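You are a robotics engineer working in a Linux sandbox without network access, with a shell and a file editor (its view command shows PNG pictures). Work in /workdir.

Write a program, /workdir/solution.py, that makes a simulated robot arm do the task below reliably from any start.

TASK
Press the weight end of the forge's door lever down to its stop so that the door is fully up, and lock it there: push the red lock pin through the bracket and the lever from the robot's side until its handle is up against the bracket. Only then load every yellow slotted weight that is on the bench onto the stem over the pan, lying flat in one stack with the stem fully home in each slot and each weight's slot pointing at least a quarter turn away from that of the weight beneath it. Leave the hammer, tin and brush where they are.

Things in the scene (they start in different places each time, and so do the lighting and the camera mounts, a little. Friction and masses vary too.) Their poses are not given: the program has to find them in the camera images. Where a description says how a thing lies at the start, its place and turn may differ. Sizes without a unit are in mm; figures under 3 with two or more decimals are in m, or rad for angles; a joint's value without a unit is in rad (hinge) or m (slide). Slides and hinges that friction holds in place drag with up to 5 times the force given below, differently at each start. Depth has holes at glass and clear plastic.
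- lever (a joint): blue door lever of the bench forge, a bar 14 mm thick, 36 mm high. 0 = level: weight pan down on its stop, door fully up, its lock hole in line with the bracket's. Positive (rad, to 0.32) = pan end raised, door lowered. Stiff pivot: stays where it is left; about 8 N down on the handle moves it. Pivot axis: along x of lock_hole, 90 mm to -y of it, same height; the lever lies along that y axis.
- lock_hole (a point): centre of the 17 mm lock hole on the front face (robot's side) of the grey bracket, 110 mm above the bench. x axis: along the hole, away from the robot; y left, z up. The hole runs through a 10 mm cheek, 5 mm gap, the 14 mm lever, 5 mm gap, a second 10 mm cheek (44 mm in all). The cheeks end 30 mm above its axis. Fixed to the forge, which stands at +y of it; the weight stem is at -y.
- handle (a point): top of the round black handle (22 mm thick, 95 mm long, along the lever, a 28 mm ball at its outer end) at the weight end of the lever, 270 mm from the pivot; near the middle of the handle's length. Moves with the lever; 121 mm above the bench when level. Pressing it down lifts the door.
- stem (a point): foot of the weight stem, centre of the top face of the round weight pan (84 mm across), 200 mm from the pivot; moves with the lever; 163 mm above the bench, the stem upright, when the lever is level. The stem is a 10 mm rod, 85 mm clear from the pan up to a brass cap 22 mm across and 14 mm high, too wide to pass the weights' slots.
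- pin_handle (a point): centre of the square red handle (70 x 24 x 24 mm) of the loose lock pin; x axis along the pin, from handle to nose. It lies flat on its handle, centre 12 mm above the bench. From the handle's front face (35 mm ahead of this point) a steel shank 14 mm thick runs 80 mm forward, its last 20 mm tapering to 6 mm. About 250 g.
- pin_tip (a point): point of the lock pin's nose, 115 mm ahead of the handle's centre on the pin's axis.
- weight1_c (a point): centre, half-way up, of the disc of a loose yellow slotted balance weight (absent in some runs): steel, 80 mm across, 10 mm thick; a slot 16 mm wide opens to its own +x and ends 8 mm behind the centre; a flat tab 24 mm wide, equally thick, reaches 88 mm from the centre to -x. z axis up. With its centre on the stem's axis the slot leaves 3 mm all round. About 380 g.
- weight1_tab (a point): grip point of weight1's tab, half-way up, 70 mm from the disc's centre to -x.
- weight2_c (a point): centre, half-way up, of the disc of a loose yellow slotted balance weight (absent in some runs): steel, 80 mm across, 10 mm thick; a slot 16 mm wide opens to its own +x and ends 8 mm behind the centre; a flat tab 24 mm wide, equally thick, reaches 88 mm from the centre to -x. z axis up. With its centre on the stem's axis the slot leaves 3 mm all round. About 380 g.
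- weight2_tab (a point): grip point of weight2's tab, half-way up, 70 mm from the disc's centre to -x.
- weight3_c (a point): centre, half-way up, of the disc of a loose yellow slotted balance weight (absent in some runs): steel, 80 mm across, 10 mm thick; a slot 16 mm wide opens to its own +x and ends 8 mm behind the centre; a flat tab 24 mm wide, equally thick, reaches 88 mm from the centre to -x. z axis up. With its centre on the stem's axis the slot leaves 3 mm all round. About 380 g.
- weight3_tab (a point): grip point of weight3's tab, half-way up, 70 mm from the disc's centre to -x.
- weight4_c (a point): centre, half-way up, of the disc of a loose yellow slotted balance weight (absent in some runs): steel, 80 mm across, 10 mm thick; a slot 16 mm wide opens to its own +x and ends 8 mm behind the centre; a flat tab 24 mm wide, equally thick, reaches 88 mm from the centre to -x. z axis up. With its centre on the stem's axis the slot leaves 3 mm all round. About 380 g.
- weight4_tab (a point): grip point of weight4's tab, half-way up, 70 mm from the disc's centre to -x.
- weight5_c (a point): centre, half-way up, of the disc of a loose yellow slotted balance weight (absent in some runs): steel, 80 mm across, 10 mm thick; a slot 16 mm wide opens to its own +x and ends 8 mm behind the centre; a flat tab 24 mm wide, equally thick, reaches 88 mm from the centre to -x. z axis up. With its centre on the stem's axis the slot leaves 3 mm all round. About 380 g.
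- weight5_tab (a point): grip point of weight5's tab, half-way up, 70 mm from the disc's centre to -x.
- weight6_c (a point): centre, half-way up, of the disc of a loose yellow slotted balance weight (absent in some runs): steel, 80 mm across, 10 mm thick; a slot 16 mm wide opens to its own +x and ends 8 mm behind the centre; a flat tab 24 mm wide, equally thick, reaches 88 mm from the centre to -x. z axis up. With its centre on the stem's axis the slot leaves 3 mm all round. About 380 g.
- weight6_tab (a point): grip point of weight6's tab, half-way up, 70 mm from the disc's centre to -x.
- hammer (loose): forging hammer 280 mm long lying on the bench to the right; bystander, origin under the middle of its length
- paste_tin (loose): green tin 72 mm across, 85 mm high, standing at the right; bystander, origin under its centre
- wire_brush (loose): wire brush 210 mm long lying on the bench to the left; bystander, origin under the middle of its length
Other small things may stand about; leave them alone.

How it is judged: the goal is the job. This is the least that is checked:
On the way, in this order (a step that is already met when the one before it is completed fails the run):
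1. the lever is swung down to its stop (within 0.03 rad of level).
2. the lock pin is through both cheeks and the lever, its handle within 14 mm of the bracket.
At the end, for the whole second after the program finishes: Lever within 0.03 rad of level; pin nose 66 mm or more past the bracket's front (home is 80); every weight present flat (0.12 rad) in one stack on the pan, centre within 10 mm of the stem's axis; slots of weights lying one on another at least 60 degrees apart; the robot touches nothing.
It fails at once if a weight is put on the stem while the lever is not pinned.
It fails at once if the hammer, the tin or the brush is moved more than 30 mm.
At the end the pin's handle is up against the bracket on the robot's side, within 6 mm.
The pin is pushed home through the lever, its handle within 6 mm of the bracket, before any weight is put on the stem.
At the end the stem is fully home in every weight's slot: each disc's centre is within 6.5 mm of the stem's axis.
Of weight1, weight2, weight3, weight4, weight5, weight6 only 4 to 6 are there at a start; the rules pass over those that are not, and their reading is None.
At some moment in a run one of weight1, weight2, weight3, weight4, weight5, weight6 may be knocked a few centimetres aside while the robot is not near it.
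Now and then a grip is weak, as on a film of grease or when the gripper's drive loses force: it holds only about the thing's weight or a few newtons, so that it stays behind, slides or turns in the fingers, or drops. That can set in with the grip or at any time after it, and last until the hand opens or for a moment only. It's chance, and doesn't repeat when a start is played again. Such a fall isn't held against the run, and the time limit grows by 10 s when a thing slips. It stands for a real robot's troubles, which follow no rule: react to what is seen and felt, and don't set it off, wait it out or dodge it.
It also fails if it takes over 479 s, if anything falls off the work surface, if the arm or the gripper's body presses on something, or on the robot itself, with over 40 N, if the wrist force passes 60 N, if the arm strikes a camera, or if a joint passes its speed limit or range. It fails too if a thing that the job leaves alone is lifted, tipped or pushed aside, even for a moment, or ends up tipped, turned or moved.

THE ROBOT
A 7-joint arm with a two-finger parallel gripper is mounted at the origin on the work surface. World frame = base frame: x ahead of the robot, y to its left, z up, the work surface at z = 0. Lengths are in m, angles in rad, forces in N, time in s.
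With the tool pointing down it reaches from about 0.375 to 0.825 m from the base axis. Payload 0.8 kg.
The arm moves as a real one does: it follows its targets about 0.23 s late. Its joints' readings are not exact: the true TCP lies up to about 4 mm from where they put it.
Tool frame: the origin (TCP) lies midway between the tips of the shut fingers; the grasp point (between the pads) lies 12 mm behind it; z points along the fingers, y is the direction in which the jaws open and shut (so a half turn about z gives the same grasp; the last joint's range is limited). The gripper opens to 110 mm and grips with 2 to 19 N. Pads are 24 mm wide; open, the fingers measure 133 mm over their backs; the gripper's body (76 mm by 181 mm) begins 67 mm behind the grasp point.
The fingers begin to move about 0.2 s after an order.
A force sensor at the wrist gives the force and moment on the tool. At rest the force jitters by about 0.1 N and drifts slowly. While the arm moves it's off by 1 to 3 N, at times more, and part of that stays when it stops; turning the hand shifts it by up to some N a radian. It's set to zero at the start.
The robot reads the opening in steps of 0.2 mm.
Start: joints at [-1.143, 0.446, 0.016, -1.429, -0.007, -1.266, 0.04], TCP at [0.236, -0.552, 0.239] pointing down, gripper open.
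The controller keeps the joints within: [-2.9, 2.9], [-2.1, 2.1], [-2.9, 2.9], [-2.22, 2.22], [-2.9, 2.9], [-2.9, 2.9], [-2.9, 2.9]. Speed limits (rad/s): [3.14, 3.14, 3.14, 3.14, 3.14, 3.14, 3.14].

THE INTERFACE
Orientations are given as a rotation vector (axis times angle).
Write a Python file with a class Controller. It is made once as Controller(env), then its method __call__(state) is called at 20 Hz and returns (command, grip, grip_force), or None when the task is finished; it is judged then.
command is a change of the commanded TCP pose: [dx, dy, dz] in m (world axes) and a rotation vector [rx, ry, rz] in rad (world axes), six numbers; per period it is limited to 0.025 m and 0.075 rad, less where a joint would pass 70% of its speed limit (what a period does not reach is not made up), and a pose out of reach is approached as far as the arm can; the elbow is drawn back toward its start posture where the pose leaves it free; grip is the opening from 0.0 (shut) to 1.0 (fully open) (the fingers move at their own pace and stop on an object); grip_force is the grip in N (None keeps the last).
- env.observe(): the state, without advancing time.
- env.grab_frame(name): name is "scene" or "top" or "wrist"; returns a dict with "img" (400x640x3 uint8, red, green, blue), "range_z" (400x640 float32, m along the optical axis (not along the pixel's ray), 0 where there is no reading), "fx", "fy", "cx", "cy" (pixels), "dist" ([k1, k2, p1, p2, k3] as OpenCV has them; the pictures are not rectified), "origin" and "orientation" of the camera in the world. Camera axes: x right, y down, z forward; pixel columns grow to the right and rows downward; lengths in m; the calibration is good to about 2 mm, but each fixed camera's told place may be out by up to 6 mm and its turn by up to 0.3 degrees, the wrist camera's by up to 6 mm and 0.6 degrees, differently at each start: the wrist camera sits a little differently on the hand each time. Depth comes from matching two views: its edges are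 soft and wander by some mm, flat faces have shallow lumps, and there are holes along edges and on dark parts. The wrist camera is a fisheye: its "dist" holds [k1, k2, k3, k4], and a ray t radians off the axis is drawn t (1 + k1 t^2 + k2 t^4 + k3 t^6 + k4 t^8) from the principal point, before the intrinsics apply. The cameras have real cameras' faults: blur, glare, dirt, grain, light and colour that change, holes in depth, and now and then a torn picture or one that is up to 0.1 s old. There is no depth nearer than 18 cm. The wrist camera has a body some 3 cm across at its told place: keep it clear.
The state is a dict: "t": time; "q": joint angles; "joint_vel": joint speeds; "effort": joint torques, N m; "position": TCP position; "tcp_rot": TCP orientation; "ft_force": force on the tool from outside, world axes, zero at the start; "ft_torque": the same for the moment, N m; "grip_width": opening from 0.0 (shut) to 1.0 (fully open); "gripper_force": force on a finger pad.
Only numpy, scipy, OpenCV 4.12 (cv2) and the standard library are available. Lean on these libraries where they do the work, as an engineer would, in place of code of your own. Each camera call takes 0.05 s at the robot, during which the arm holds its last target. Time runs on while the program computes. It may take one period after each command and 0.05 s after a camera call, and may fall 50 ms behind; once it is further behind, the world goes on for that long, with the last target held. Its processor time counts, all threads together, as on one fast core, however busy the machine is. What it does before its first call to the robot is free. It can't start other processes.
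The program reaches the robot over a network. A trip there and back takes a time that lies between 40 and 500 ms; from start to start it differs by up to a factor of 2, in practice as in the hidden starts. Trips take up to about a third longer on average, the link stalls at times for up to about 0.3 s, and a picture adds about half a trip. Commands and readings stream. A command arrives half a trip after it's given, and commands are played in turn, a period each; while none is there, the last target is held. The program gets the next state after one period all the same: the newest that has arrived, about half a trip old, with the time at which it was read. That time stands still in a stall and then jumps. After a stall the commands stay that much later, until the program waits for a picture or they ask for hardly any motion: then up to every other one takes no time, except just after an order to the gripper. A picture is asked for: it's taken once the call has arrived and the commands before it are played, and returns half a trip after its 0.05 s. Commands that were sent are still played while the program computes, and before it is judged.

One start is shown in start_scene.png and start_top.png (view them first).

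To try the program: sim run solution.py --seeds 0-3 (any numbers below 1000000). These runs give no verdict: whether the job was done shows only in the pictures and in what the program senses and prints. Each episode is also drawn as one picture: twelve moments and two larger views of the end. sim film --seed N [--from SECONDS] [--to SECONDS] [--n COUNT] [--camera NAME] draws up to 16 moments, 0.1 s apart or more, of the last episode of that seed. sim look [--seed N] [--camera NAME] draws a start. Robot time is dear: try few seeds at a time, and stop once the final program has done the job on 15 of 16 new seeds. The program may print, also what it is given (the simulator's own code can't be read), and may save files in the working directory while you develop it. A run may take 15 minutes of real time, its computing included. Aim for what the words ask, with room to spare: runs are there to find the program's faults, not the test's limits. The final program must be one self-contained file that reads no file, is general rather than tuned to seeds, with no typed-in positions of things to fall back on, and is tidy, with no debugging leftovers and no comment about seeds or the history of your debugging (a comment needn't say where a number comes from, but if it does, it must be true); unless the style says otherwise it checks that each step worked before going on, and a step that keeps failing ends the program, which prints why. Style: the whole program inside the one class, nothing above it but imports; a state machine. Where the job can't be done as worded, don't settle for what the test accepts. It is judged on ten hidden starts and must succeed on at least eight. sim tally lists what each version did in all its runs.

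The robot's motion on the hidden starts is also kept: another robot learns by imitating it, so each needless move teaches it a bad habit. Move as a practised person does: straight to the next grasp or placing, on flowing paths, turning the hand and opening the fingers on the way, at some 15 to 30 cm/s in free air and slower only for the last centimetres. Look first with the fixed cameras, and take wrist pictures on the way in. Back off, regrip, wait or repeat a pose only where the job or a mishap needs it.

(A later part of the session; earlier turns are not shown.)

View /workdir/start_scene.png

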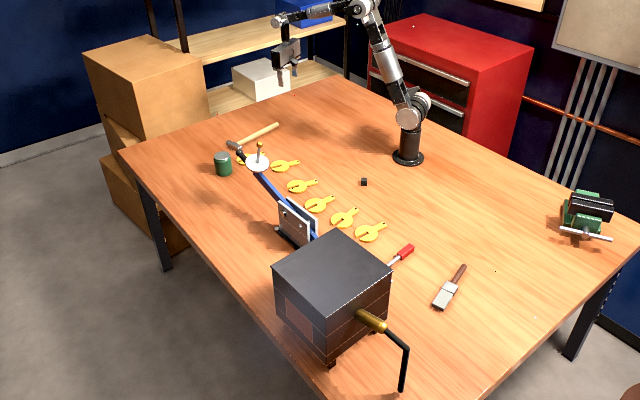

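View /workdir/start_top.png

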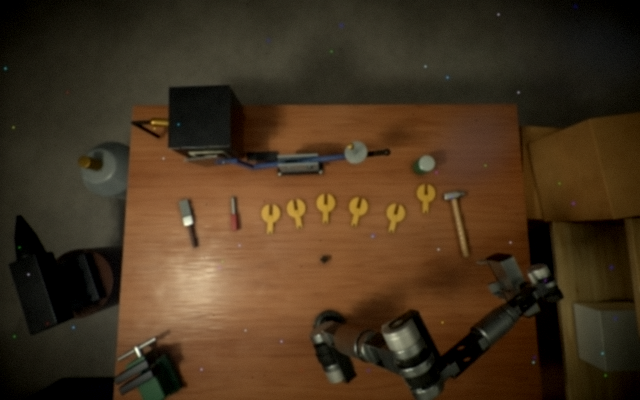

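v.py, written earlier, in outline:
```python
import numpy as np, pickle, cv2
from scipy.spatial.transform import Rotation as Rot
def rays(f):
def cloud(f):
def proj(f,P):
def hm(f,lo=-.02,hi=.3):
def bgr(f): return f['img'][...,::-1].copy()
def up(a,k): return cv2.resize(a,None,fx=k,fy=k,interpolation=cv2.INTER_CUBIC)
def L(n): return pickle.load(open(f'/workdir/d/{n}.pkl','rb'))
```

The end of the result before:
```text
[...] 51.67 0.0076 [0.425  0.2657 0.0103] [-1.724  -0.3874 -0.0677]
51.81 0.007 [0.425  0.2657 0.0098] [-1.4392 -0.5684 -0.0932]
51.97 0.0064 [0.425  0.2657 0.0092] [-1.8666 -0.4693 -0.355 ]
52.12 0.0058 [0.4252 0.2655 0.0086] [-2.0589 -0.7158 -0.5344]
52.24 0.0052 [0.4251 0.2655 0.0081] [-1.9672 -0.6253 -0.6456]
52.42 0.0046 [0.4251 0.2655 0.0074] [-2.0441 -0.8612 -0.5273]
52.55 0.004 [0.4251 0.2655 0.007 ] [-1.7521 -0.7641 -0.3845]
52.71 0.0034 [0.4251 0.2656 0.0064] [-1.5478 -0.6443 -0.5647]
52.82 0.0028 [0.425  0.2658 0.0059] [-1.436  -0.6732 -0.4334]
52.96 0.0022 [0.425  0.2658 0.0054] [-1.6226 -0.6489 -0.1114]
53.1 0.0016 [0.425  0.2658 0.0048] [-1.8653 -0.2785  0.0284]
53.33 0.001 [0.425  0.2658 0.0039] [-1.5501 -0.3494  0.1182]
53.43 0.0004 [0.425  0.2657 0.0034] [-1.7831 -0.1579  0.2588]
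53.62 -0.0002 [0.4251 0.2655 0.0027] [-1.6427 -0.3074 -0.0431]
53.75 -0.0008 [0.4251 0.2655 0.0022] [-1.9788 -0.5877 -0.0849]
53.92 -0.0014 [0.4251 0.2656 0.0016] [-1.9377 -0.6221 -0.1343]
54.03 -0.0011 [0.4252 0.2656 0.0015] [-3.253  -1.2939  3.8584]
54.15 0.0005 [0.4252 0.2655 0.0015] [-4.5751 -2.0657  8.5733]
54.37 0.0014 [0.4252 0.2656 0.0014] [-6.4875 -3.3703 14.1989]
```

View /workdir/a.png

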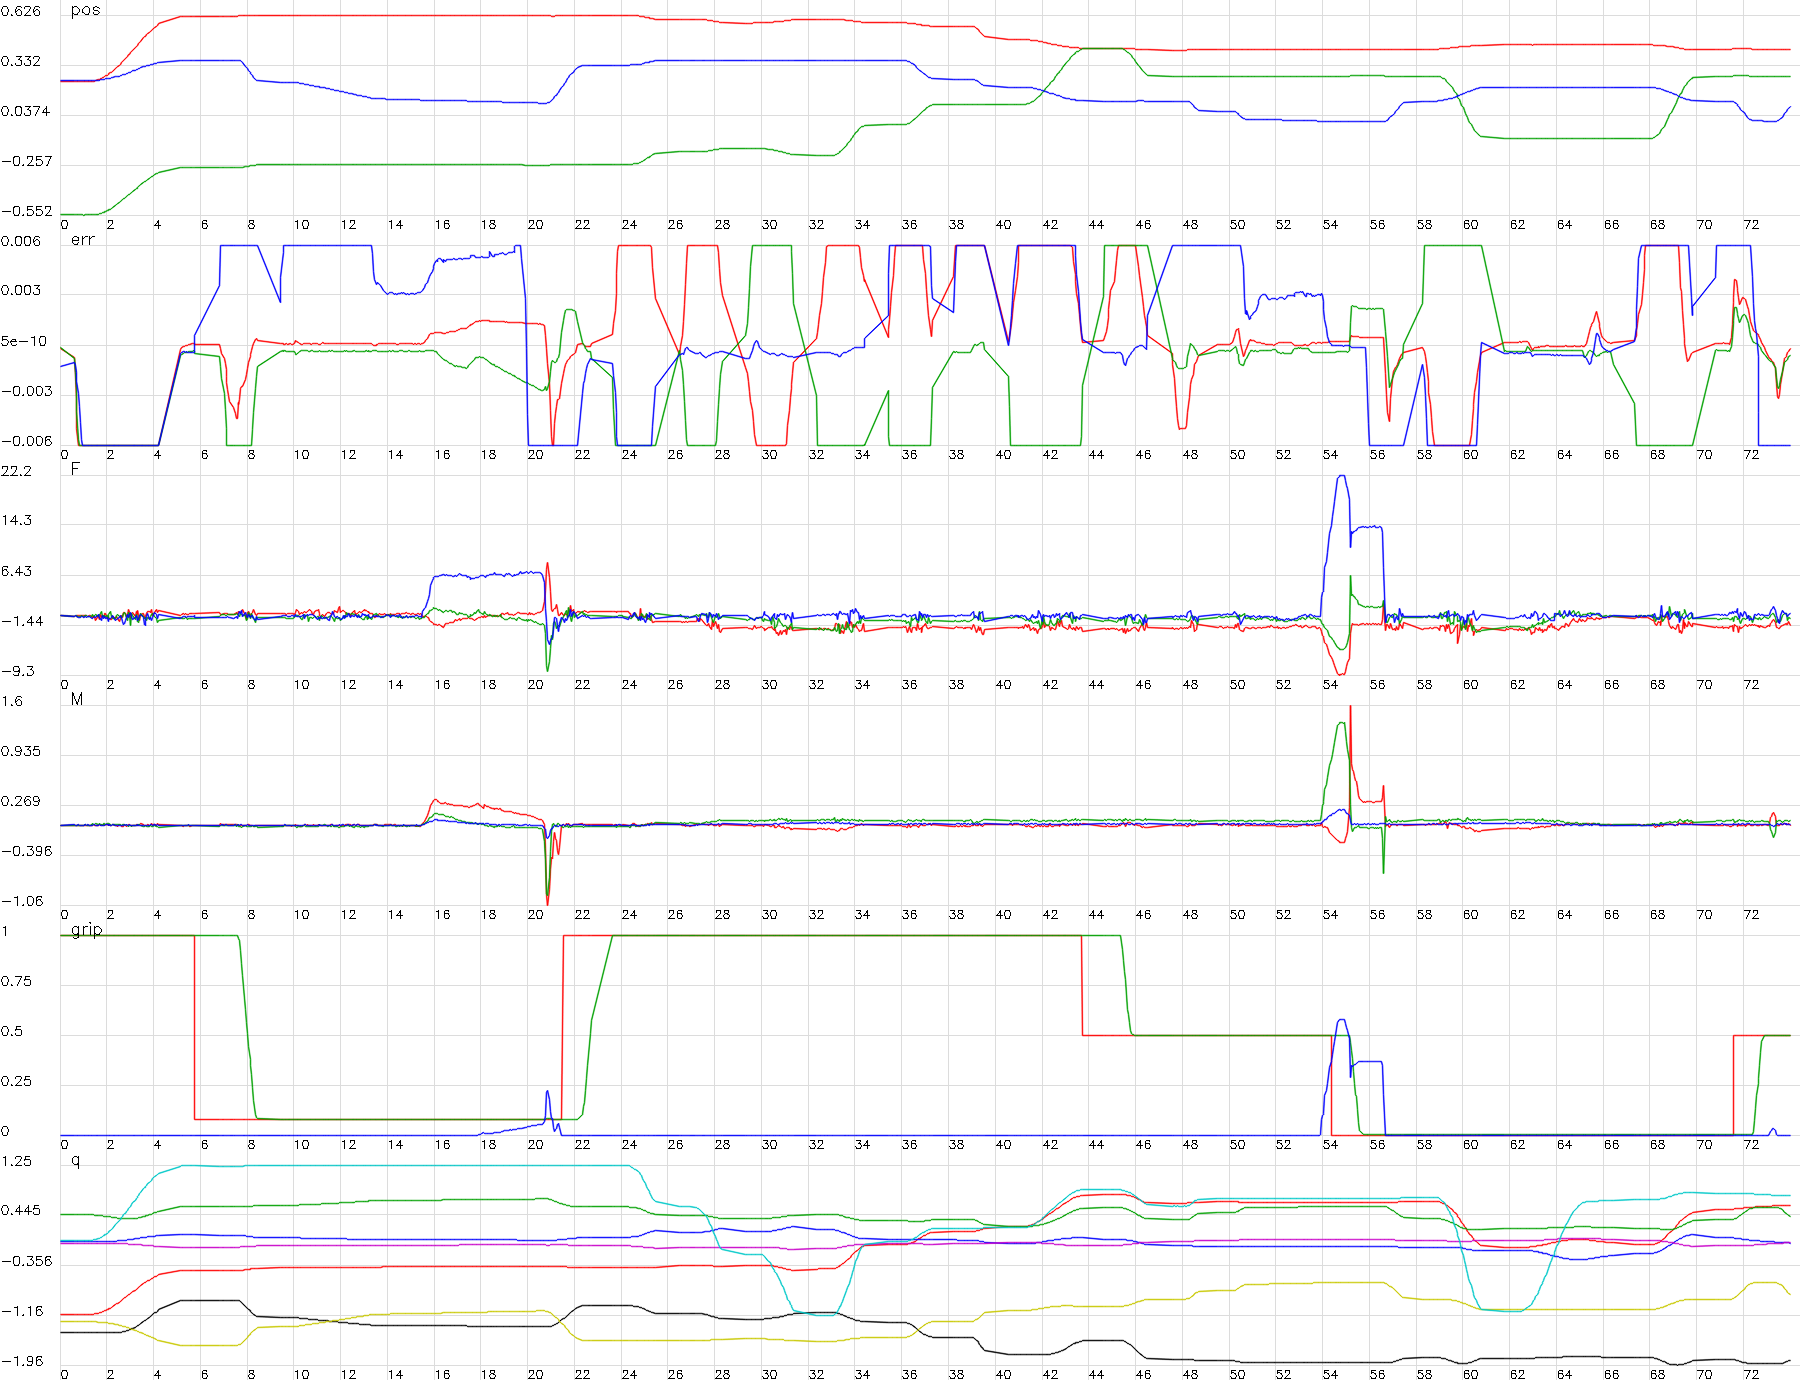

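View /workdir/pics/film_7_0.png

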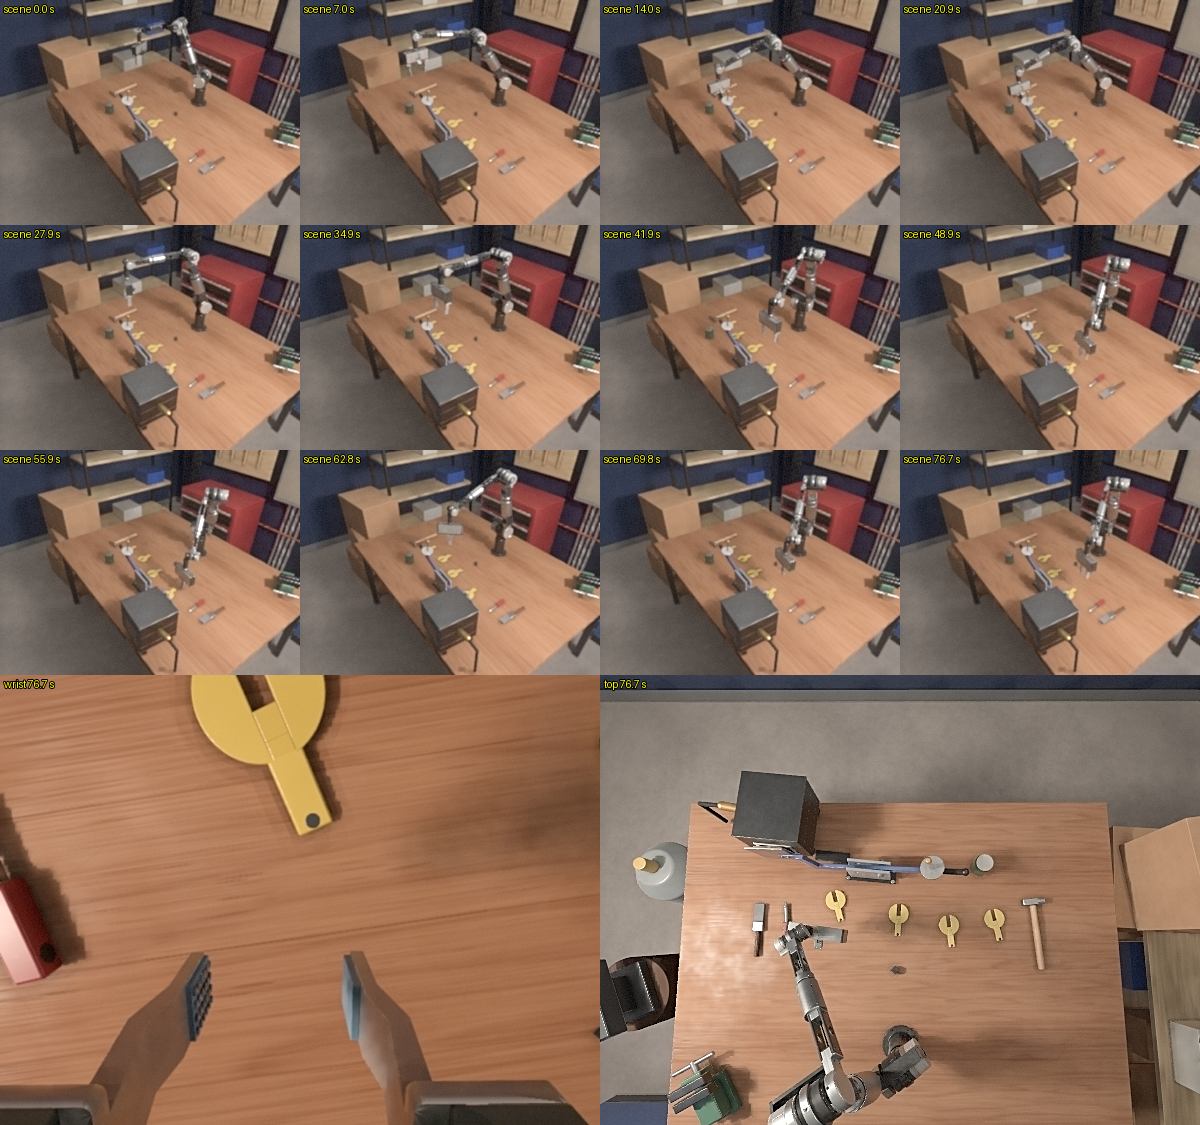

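```bash
cd /workdir; python3 -c "
from v import *
d=L('ex1'); F={f['tag']:f for f in d['fr']}
nn=lambda a,k:cv2.resize(a,None,fx=k,fy=k,interpolation=cv2.INTER_NEAREST)
a=nn(hm(F['both'],.08,.25)[20:170,50:590],3); b=nn(hm(F['bracket'],.08,.18)[0:130,120:660],3)
c=np.hstack([nn(hm(F['handle'],.08,.25)[225:375,90:210],4),up(bgr(F['pin'])[225:375,90:210],4),nn(hm(F['handle'],.08,.25)[225:375,400:520],4),up(bgr(F['pin'])[225:375,400:520],4)])
W=1920; pad=lambda x:np.pad(x,((0,0),(0,W-x.shape[1]),(0,0)))
cv2.imwrite('a.png',np.vstack([pad(a),pad(b),pad(c)]))
f=F['both'];P=cloud(f)[...,2]; print((P[100:128,470:484].T*1e3).round().astype(int)[::2]); print((P[104:112,440:480]*1e3).round().astype(int)[::2]);print((P[45:110,130]*1e3).round().astype(int))
f=F['w'];P=cloud(f)[...,2]; print((P[100:104,305:355]*1e3).round().astype(int))
"
```

View /workdir/a.png

```text
[[218 219 219 218 220 219 219 220 219 219 219 218 219 220 219 219 218 218 214 209 204 200 191 185 184 180 178 173]
 [511 214 219 218 218 217 218 218 217 218 215 215 213 213 208 511 193 190 188 184 181 179 180 511 180 177 175 175]
 [511 511 511 511 511 190 188 188 186 187 186 186 184 182 183 180 180 181 180 180 181 181 180 180 179 179 177 176]
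 [ -1   3  24 511 511 172 176 176 177 178 178 181 180 179 180 181 181 181 182 180 511 181 180 179 179 178 178 174]
 [  0   1  13 511 128 160 174 176 178 178 177 180 181 180 181 180 180 181 182 181 182 181 181 180 182 180 178 176]
 [  1   1   1  10 511 511 511 176 179 178 179 179 180 180 181 181 182 182 181 181 181 182 181 182 180 180 180 178]
 [ -1  -3   0   5  48 511 163 176 179 178 181 179 182 182 180 183 183 181 182 182 182 182 181 181 182 180 179 180]]
[[511 511 511 223 216 215 215 215 215 214 217 216 217 215 218 217 216 217 217 217 218 218 218 219 219 219 219 218 219 218 220 219 218 211 511 163 511 142 128 511]
 [304 511 511 228 216 214 214 216 214 215 216 217 215 217 216 216 217 216 217 216 217 218 217 218 219 218 218 218 219 219 219 219 218 511 188 175 176 175 174 167]
 [304 289 251 223 216 214 216 216 215 217 216 215 216 215 217 218 218 216 218 218 218 218 218 219 218 219 218 218 219 220 219 219 217 511 186 179 177 178 178 178]
 [301 282 242 218 215 215 215 215 216 216 216 216 216 217 217 217 218 217 218 218 218 219 218 218 218 218 218 219 219 218 219 219 215 511 186 179 178 180 177 179]]
[  9   9   9  11  12  15  18  19  19  21  52 104 134 144 145 145 145 145 145 144 144 144 134  97  48  19  16 511 511  97 109 111 112 111 109 111 111 113 112 111 111 109  90  37  19  37  70 100 124
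 137 144 144 145 146 144 143 145 144 134 511 511  19  14  10   7]
[[ 1  3  2  3  2  2  2  3  2  3  2  5  9 13 11 11 12 12 12 11 12 12 12 13 11 12 13 12 13 12 12 12 12 12 13 13 12 11 12 12 12 12 12 12 12 12 10  5  3  1]
 [ 2  2  2  2  2  3  2  1  1  2  3  6  9 12 13 13 13 11 13 12 12 13 12 12 11 12 12 12 12 13 13 11 11 13 12 14 13 12 12 12 12 13 11 11 11 12 10  5  3  2]
 [ 2  3  2  2  4  3  2  2  2  3  2  5  9 12 12 12 11 14 13 12 11 13 13 13 12 12 14 12 12 13 12 12 13 11 13 11 12 13 12 12 12 12 13 13 12 12  9  7  3  3]
 [ 3  3  3  2  3  3  2  2  3  1  3  5  8 11 11 12 12 12 12 12 13 12 12 12 12 13 12 12 12 13 12 12 12 12 12 11 12 11 11 13 12 13 12 12 13 11 10  8  4  2]]
```

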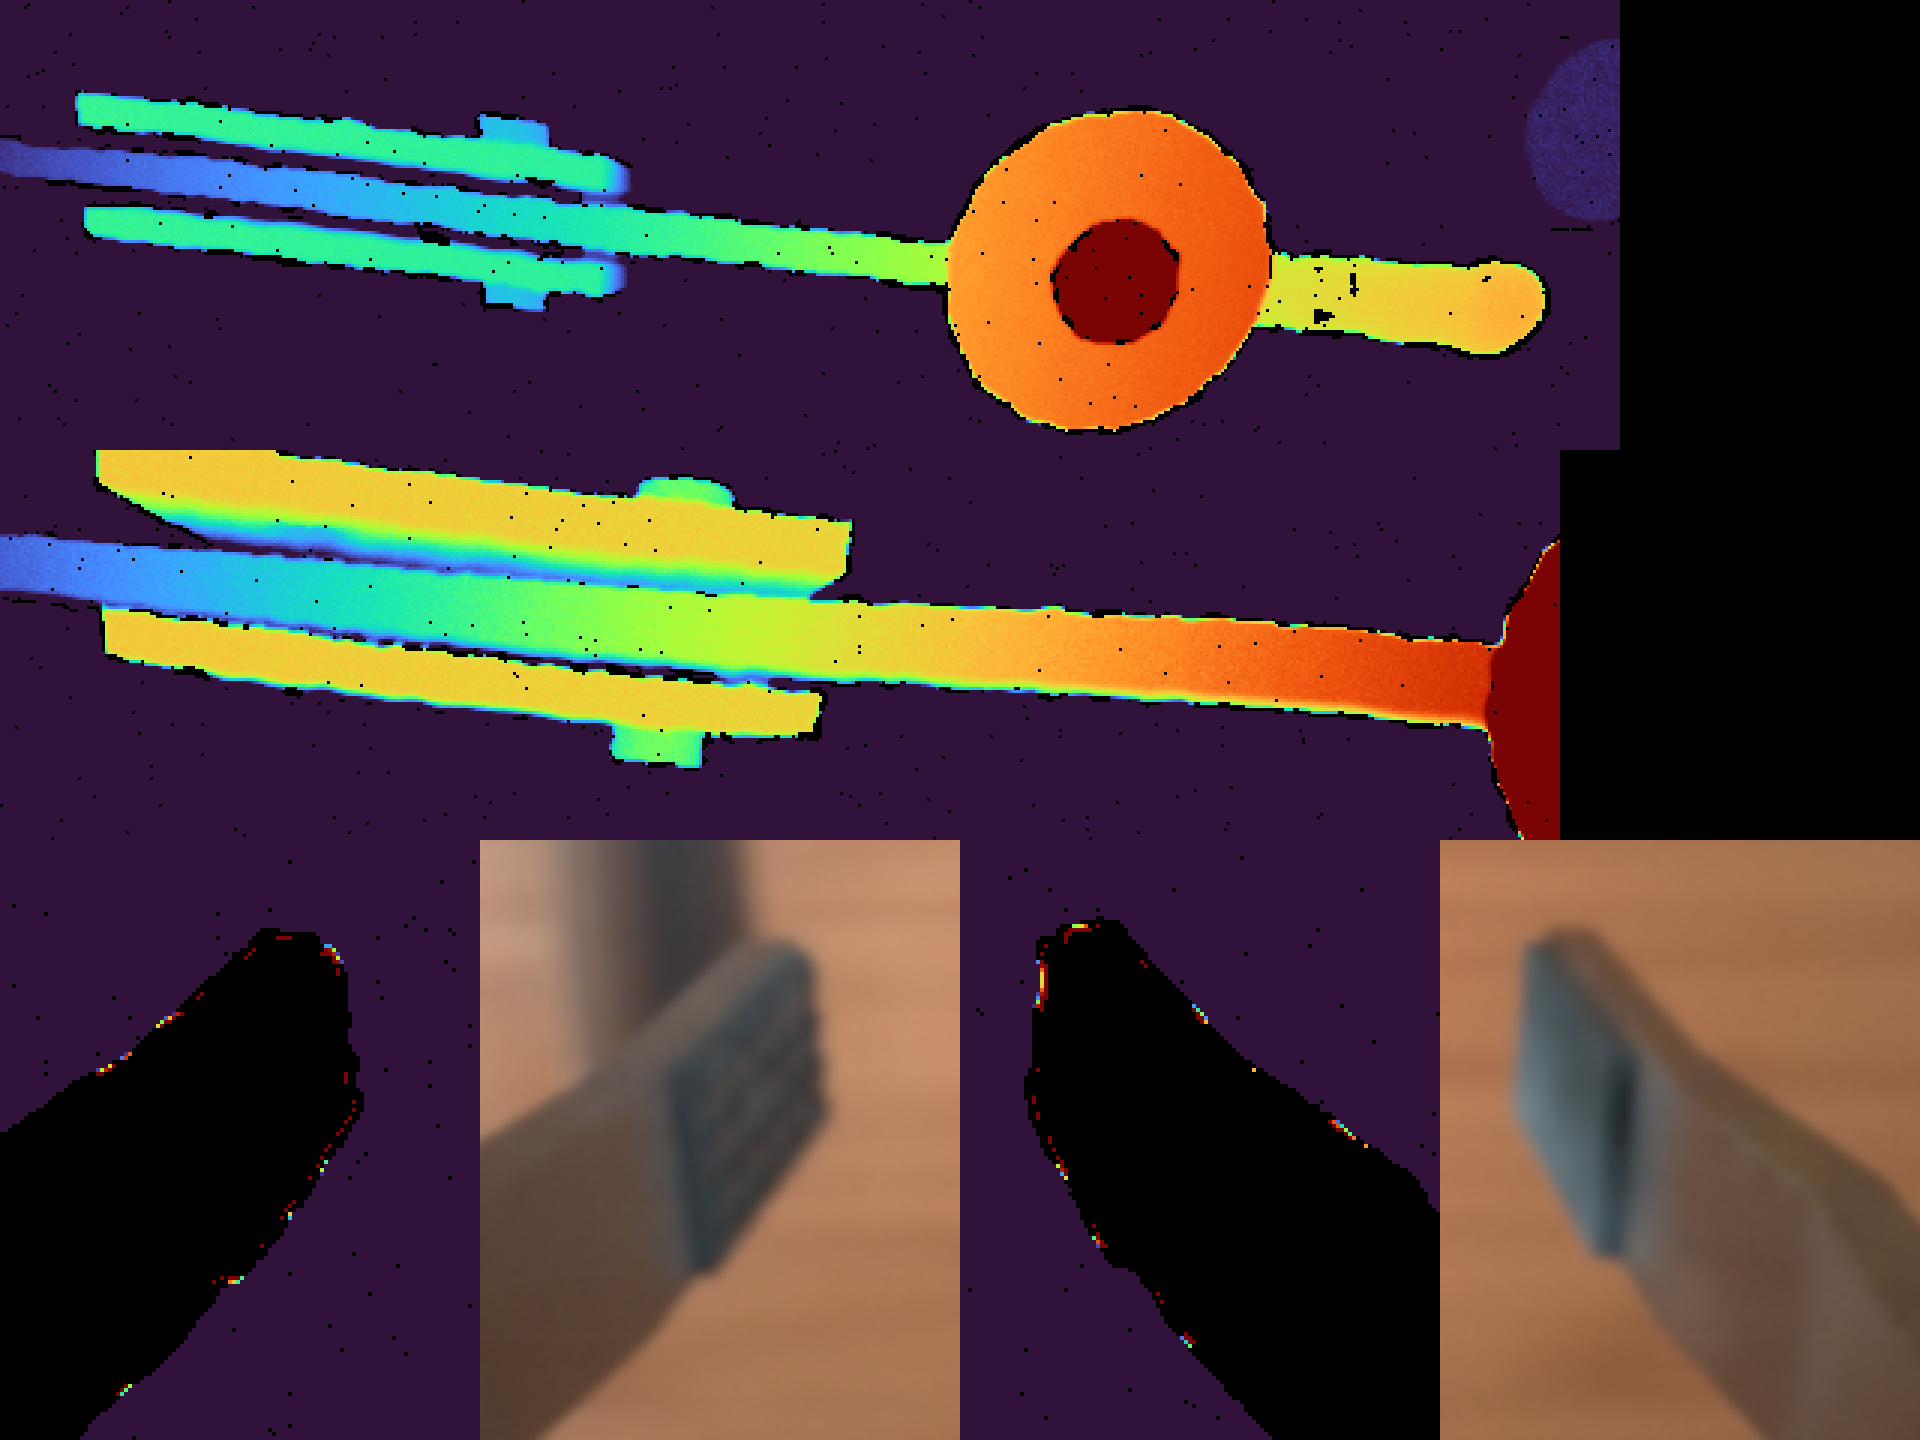

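```bash
cd /workdir; cat > head.py <<'E'
from types import SimpleNamespace

import cv2
import numpy as np
from scipy.interpolate import BSpline
from scipy.optimize import least_squares
from scipy.spatial.transform import Rotation


class Controller:
E
cat > vis.py <<'E'
    # ------------------------------------------------------------------ geometry

    @staticmethod
    def heading(yaw):
        return np.array([np.cos(yaw), np.sin(yaw), 0.0])

    @staticmethod
    def wrap(angle):
        return (angle + np.pi) % (2 * np.pi) - np.pi

    @staticmethod
    def place(points, origin, yaw, droop=0.0):
        """Points of a thing's own frame in the world; a positive droop lowers its +x end."""
        return Rotation.from_euler("ZY", [yaw, droop]).apply(points) + origin

    @staticmethod
    def polyline(corners, step):
        """Short segments (n, 2, 3) along a line through the corners."""
        corners = np.array(corners, float)
        pieces = [np.linspace(a, b, max(2, int(np.linalg.norm(b - a) / step) + 1))
                  for a, b in zip(corners, corners[1:])]
        return np.concatenate([np.stack([p[:-1], p[1:]], 1) for p in pieces])

    @staticmethod
    def arc(radius, start, end, z=0.0, count=30):
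        angle = np.linspace(start, end, count + 1)
        p = np.c_[radius * np.cos(angle), radius * np.sin(angle), np.full(count + 1, z)]
        return np.stack([p[:-1], p[1:]], 1)

    def make_outlines(self):
        """Outlines of the top faces, anticlockwise from above, and masks for the coarse search."""
        line = lambda *corners: self.polyline(np.array(corners) / 1000, 0.004)
        self.rim = np.concatenate([self.arc(0.04, 0.3, 2.75), self.arc(0.04, -2.75, -0.3)])
        self.slot = line((35, -8, 0), (-8, -8, 0), (-8, 8, 0), (35, 8, 0))
        self.tab = line((-42, 12, 0), (-88, 12, 0), (-88, -12, 0), (-42, -12, 0))
        self.pin_grip = line((35, 12, 12), (-35, 12, 12), (-35, -12, 12), (35, -12, 12))
        self.pin_shank = np.concatenate([
            line((35, -12, 12), (35, -8, 12)), line((35, 8, 12), (35, 12, 12)),
            line((42, -7, 0), (95, -7, 0), (115, -3, 0), (115, 3, 0), (95, 7, 0), (42, 7, 0))])
        self.finger_tips = np.concatenate([
            line((-12, 55, 24), (-11, 55, 0), (11, 55, 0), (11, 62, 0), (12, 65, 24)),
            line((12, -65, 24), (11, -62, 0), (11, -55, 0), (-11, -55, 0), (-12, -55, 24))])

        x, y = np.meshgrid(*[np.arange(-62, 63) * self.CELL] * 2, indexing="ij")
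        box = lambda x0, x1, half: (x >= x0) & (x <= x1) & (abs(y) <= half)
        weight = ((np.hypot(x, y) <= 0.04) | box(-0.088, 0, 0.012)) & ~box(-0.008, 1, 0.008)
        self.masks = {"weight": weight, "grip": box(-0.035, 0.035, 0.012),
                      "pin": box(-0.035, 0.035, 0.012) | box(0, 0.11, 0.007)}
        self.yaws = np.arange(-18, 18) * np.pi / 18
        self.templates = {}
        for name, mask in self.masks.items():
            around = cv2.dilate(mask.astype(np.uint8), cv2.getStructuringElement(cv2.MORPH_ELLIPSE, (11, 11)))
            around = (around > 0) & ~mask
            contrast = (mask / mask.sum() - around / around.sum()).astype(np.float32)
            self.templates[name] = [
                cv2.warpAffine(contrast, cv2.getRotationMatrix2D((62, 62), np.degrees(yaw), 1), (125, 125))
                for yaw in self.yaws]

    # ------------------------------------------------------------------ pictures

    def view_of(self, name, frame):
        """A frame with its lens, its told pose and its depth as points in camera axes."""
        lens = np.array([[frame["fx"], 0, frame["cx"]], [0, frame["fy"], frame["cy"]], [0, 0, 1]])
        dist = np.array(frame["dist"], float)
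        model = cv2.fisheye if name == "wrist" else cv2
        depth = frame["range_z"]
        if name not in self.rays:
            pixels = np.indices(depth.shape, float)[::-1].reshape(2, -1).T.reshape(-1, 1, 2).copy()
            flat = model.undistortPoints(pixels, lens, dist).reshape(*depth.shape, 2)
            self.rays[name] = np.dstack([flat, np.ones(depth.shape)]).astype(np.float32)
        hole = (depth <= 0).astype(np.uint8)
        disc = cv2.getStructuringElement(cv2.MORPH_ELLIPSE, (13, 13))
        blind = cv2.morphologyEx(cv2.medianBlur(hole, 5), cv2.MORPH_OPEN, disc)
        return SimpleNamespace(
            img=frame["img"], lens=lens, dist=dist, model=model, blind=blind.astype(np.float32),
            local=self.rays[name] * np.where(hole, np.nan, depth)[..., None].astype(np.float32),
            origin=np.array(frame["origin"], float), turn=Rotation.from_rotvec(frame["orientation"]))

    @staticmethod
    def project(view, points):
        local = view.turn.inv().apply(np.reshape(points, (-1, 3)) - view.origin)
        local[:, 2] = np.maximum(local[:, 2], 0.7 * np.hypot(local[:, 0], local[:, 1]))
        pixels = view.model.projectPoints(local[None], np.zeros(3), np.zeros(3), view.lens, view.dist)[0]
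        return pixels.reshape(*np.shape(points)[:-1], 2)

    @staticmethod
    def sample(image, pixels):
        return cv2.remap(image, pixels.astype(np.float32), None, cv2.INTER_LINEAR,
                         borderMode=cv2.BORDER_CONSTANT, borderValue=np.nan if image.ndim == 2 else 0)

    def level(self, view, pivot, band):
        """Turn the view about the pivot and lift it until the bench is z = 0. Returns the lift, or None."""
        points = view.turn.apply(view.local[::5, ::5].reshape(-1, 3)) + view.origin
        points = points[np.isfinite(points[:, 2])]
        basis = np.c_[points[:, :2] - pivot[:2], np.ones(len(points))]
        low = points[abs(points[:, 2]) < 0.03, 2]
        if len(low) < 500:
            return None
        plane = np.array([0, 0, np.median(low)])
        for width in (3 * band, 2 * band, band, band):
            bench = abs(basis @ plane - points[:, 2]) < width
            plane = np.linalg.lstsq(basis[bench], points[bench, 2], rcond=None)[0]
        tilt = Rotation.from_rotvec([-plane[1], plane[0], 0])
        view.turn = tilt * view.turn
        view.origin = pivot + tilt.apply(view.origin - pivot) - [0, 0, plane[2]]
        view.points = cv2.transform(view.local, np.c_[view.turn.as_matrix(), view.origin])
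        view.height = np.ascontiguousarray(view.points[..., 2])
        return -plane[2]

    def fit_outline(self, view, field, outline, guess, spread, reach, edge_height=None, swell=0.0):
        """Move outline(parameters) onto the edges of a picture.

        The field is a mask, or a height map cut at edge_height. Edges are sought up to
        `reach` pixels to either side, and are expected `swell` pixels outside the true ones.
        `spread` says how far each parameter may plausibly be from the guess.
        Returns the parameters and the share of the outline's visible part that agrees.
        """
        guess, spread = np.array(guess, float), np.array(spread, float)
        found, agree = guess, 0.0
        for span in (reach, 0.6 * reach, 6):
            ends = self.project(view, outline(found))
            along = ends[:, 1] - ends[:, 0]
            normal = along[:, ::-1] * [-1, 1] / (np.linalg.norm(along, axis=1, keepdims=True) + 1e-9)
            steps = np.arange(-span, span + 0.1, 0.5) + swell
            probes = ends.mean(1)[:, None] + normal[:, None] * steps[:, None]
            inside = self.sample(field, probes)
            if edge_height is None:
                seen = np.isfinite(inside).all(1)
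            else:
                inside = np.clip((inside - np.reshape(edge_height, (-1, 1))) / 0.004 + 0.5, 0, 1)
                seen = (self.sample(view.blind, probes) == 0).all(1)
            gain = np.cumsum(np.nan_to_num(inside - 0.5), axis=1)
            odds = np.exp(2 * (gain - gain.max(1, keepdims=True)))
            offset = odds @ (steps + 0.25 - swell) / odds.sum(1)
            sharp = seen & (gain.max(1) > 1) & (gain.max(1) - gain[:, -1] > 1)
            if sharp.sum() < 10:
                return found, 0.0
            target = (ends.mean(1) * normal).sum(1) + offset

            def misfit(p):
                middle = self.project(view, outline(p)[sharp].mean(1))
                return (middle * normal[sharp]).sum(1) - target[sharp]

            found = least_squares(lambda p: np.r_[misfit(p), (p - guess) / spread], found, x_scale=spread,
                                  loss="soft_l1", max_nfev=6).x
            agree = (abs(misfit(found)) < 3).sum() / max(seen.sum(), 0.4 * len(seen))
        return found, agree

    def plan_view(self, view, image, low, high, z):
        """An image resampled on a level grid (rows along x, columns along y), and the grid."""
        x, y = np.meshgrid(*[np.arange(a, b, self.CELL) for a, b in zip(low, high)], indexing="ij")
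        grid = np.dstack([x, y, np.full(x.shape, z)])
        coarse = self.project(view, grid[::1, ::1])
        return self.sample(image, coarse), grid

    def match(self, name, plan):
        """Best contrast with a thing's mask at every cell of a plan view, and the yaw that gives it."""
        padded = cv2.copyMakeBorder(np.nan_to_num(plan).astype(np.float32), 62, 62, 62, 62, cv2.BORDER_CONSTANT)
        scores = np.stack([cv2.matchTemplate(padded, t, cv2.TM_CCORR) for t in self.templates[name]])
        return scores.max(0), self.yaws[scores.argmax(0)]

    @staticmethod
    def peaks(score, yaw, grid, least, apart):
        score, found = score.copy(), []
        while score.max() > least and len(found) < 12:
            cell = np.unravel_index(score.argmax(), score.shape)
            found.append(SimpleNamespace(at=grid[cell].copy(), yaw=yaw[cell], score=score[cell]))
            score[np.linalg.norm(grid - grid[cell], axis=2) < apart] = least
        return found
E
cat > t2.py <<'E'
from v import *
import time
exec(open('head.py').read()+"    CELL=.002\n"+open('vis.py').read())
c=Controller(); c.rays={}; c.make_outlines()
MP=np.array([0.0711,0.0114,-0.1513]); 
d=L('ex1'); f=d['fr'][4]; Rt=Rot.from_rotvec(f['st']['tcp_rot']); 
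ms=Rot.concatenate([Rot.from_rotvec(f['st']['tcp_rot']).inv()*Rot.from_rotvec(f['orientation']) for f in d['fr']]); print(ms.as_rotvec()[[0,2,3,8,9,10,13]],ms.as_euler('xyz',degrees=True)[[0,2,3,8,9,10,13]])
MR=ms[[2,3,9,10,13]].mean(); print(MR.as_rotvec())
FL=Rot.from_euler('x',np.pi)
def fing(f,show=None):
    v=c.view_of('wrist',f); v.turn=FL*MR; v.origin=FL.apply(MP)
    out=lambda p:c.place(c.finger_tips.reshape(-1,3),p[:3],p[3]).reshape(-1,2,3)
    p,a=c.fit_outline(v,v.blind,out,np.zeros(4),[.004,.004,.004,.006],22,swell=3)
    if show is not None:
        im=up(cv2.cvtColor((v.blind*150).astype(np.uint8),8),3)
        for e in c.project(v,out(p)): cv2.line(im,*[tuple((q*3+1).astype(int).tolist()) for q in e],(0,0,255))
        show.append(im[690:1100,300:1560])
    return p,a
if __name__=='__main__':
  S=[]
  for f in d['fr']:
    if f['st']['grip_width']>.99: t=time.time(); p,a=fing(f); print(f['tag'],p*1e3,round(a,2),time.time()-t)
  for i in range(6): p,a=fing(L(f'start{i}')['wrist'],S); print(i,p*1e3,a)
  cv2.imwrite('a.png',np.vstack(S[:4]))
E
python3 t2.py
```

View /workdir/a.png

```text
[[-0.2128 -0.2107  1.5613]
 [-0.2128 -0.211   1.5602]
 [-0.2123 -0.2105  1.5609]
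 [-0.2125 -0.2103  1.5611]
 [-0.212  -0.2099  1.5618]
 [-0.2125 -0.2105  1.5615]
 [-0.2121 -0.2104  1.561 ]] [[-15.4527   0.0831  90.0396]
 [-15.4662   0.0647  89.9796]
 [-15.428    0.0679  90.0174]
 [-15.4308   0.0834  90.0288]
 [-15.3959   0.0863  90.0667]
 [-15.4352   0.0827  90.0532]
 [-15.4183   0.0684  90.021 ]]
[-0.2124 -0.2104  1.5611]
start [-3.4853 -1.9136  6.0177  1.95  ] 0.78 0.032848358154296875
handle0 [-3.8905 -1.9195  6.3198 -0.5056] 0.69 0.008997917175292969
handle [-3.2272 -2.2304  6.1565 -3.1559] 0.75 0.00890660285949707
level [-3.5192 -2.1937  6.423  -4.3153] 0.78 0.008988618850708008
stem45 [-3.0428 -1.9792  5.7963  0.9399] 0.72 0.008986949920654297
stem0 [-3.2569 -1.9731  6.3489  0.7487] 0.72 0.009114265441894531
stem54 [-3.0502 -1.9433  6.078   2.8397] 0.81 0.008841991424560547
both [-3.5967 -2.0588  5.7843 -2.0861] 0.69 0.008339643478393555
bracket [-3.354  -2.1593  6.153   1.5817] 0.78 0.008786439895629883
bracket2 [-3.368  -2.2682  6.3931 -0.453 ] 0.72 0.009085893630981445
pin [-3.9802 -1.9664  6.6182 -1.6338] 0.58 0.008805513381958008
0 [-0.17   -0.5247  6.9712 -1.3781] 0.75
1 [-4.6146 -1.5805  2.8    -1.0869] 0.6666666666666666
2 [-3.2276  3.8004  4.4769  0.9083] 0.6944444444444444
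3 [-3.3395 -2.0248  6.4689 -1.4111] 0.75
4 [ 3.7028 -1.7137  0.8608 -8.9364] 0.6666666666666666
5 [ 1.2705 -0.3029  0.4196  6.7445] 0.7777777777777778
```

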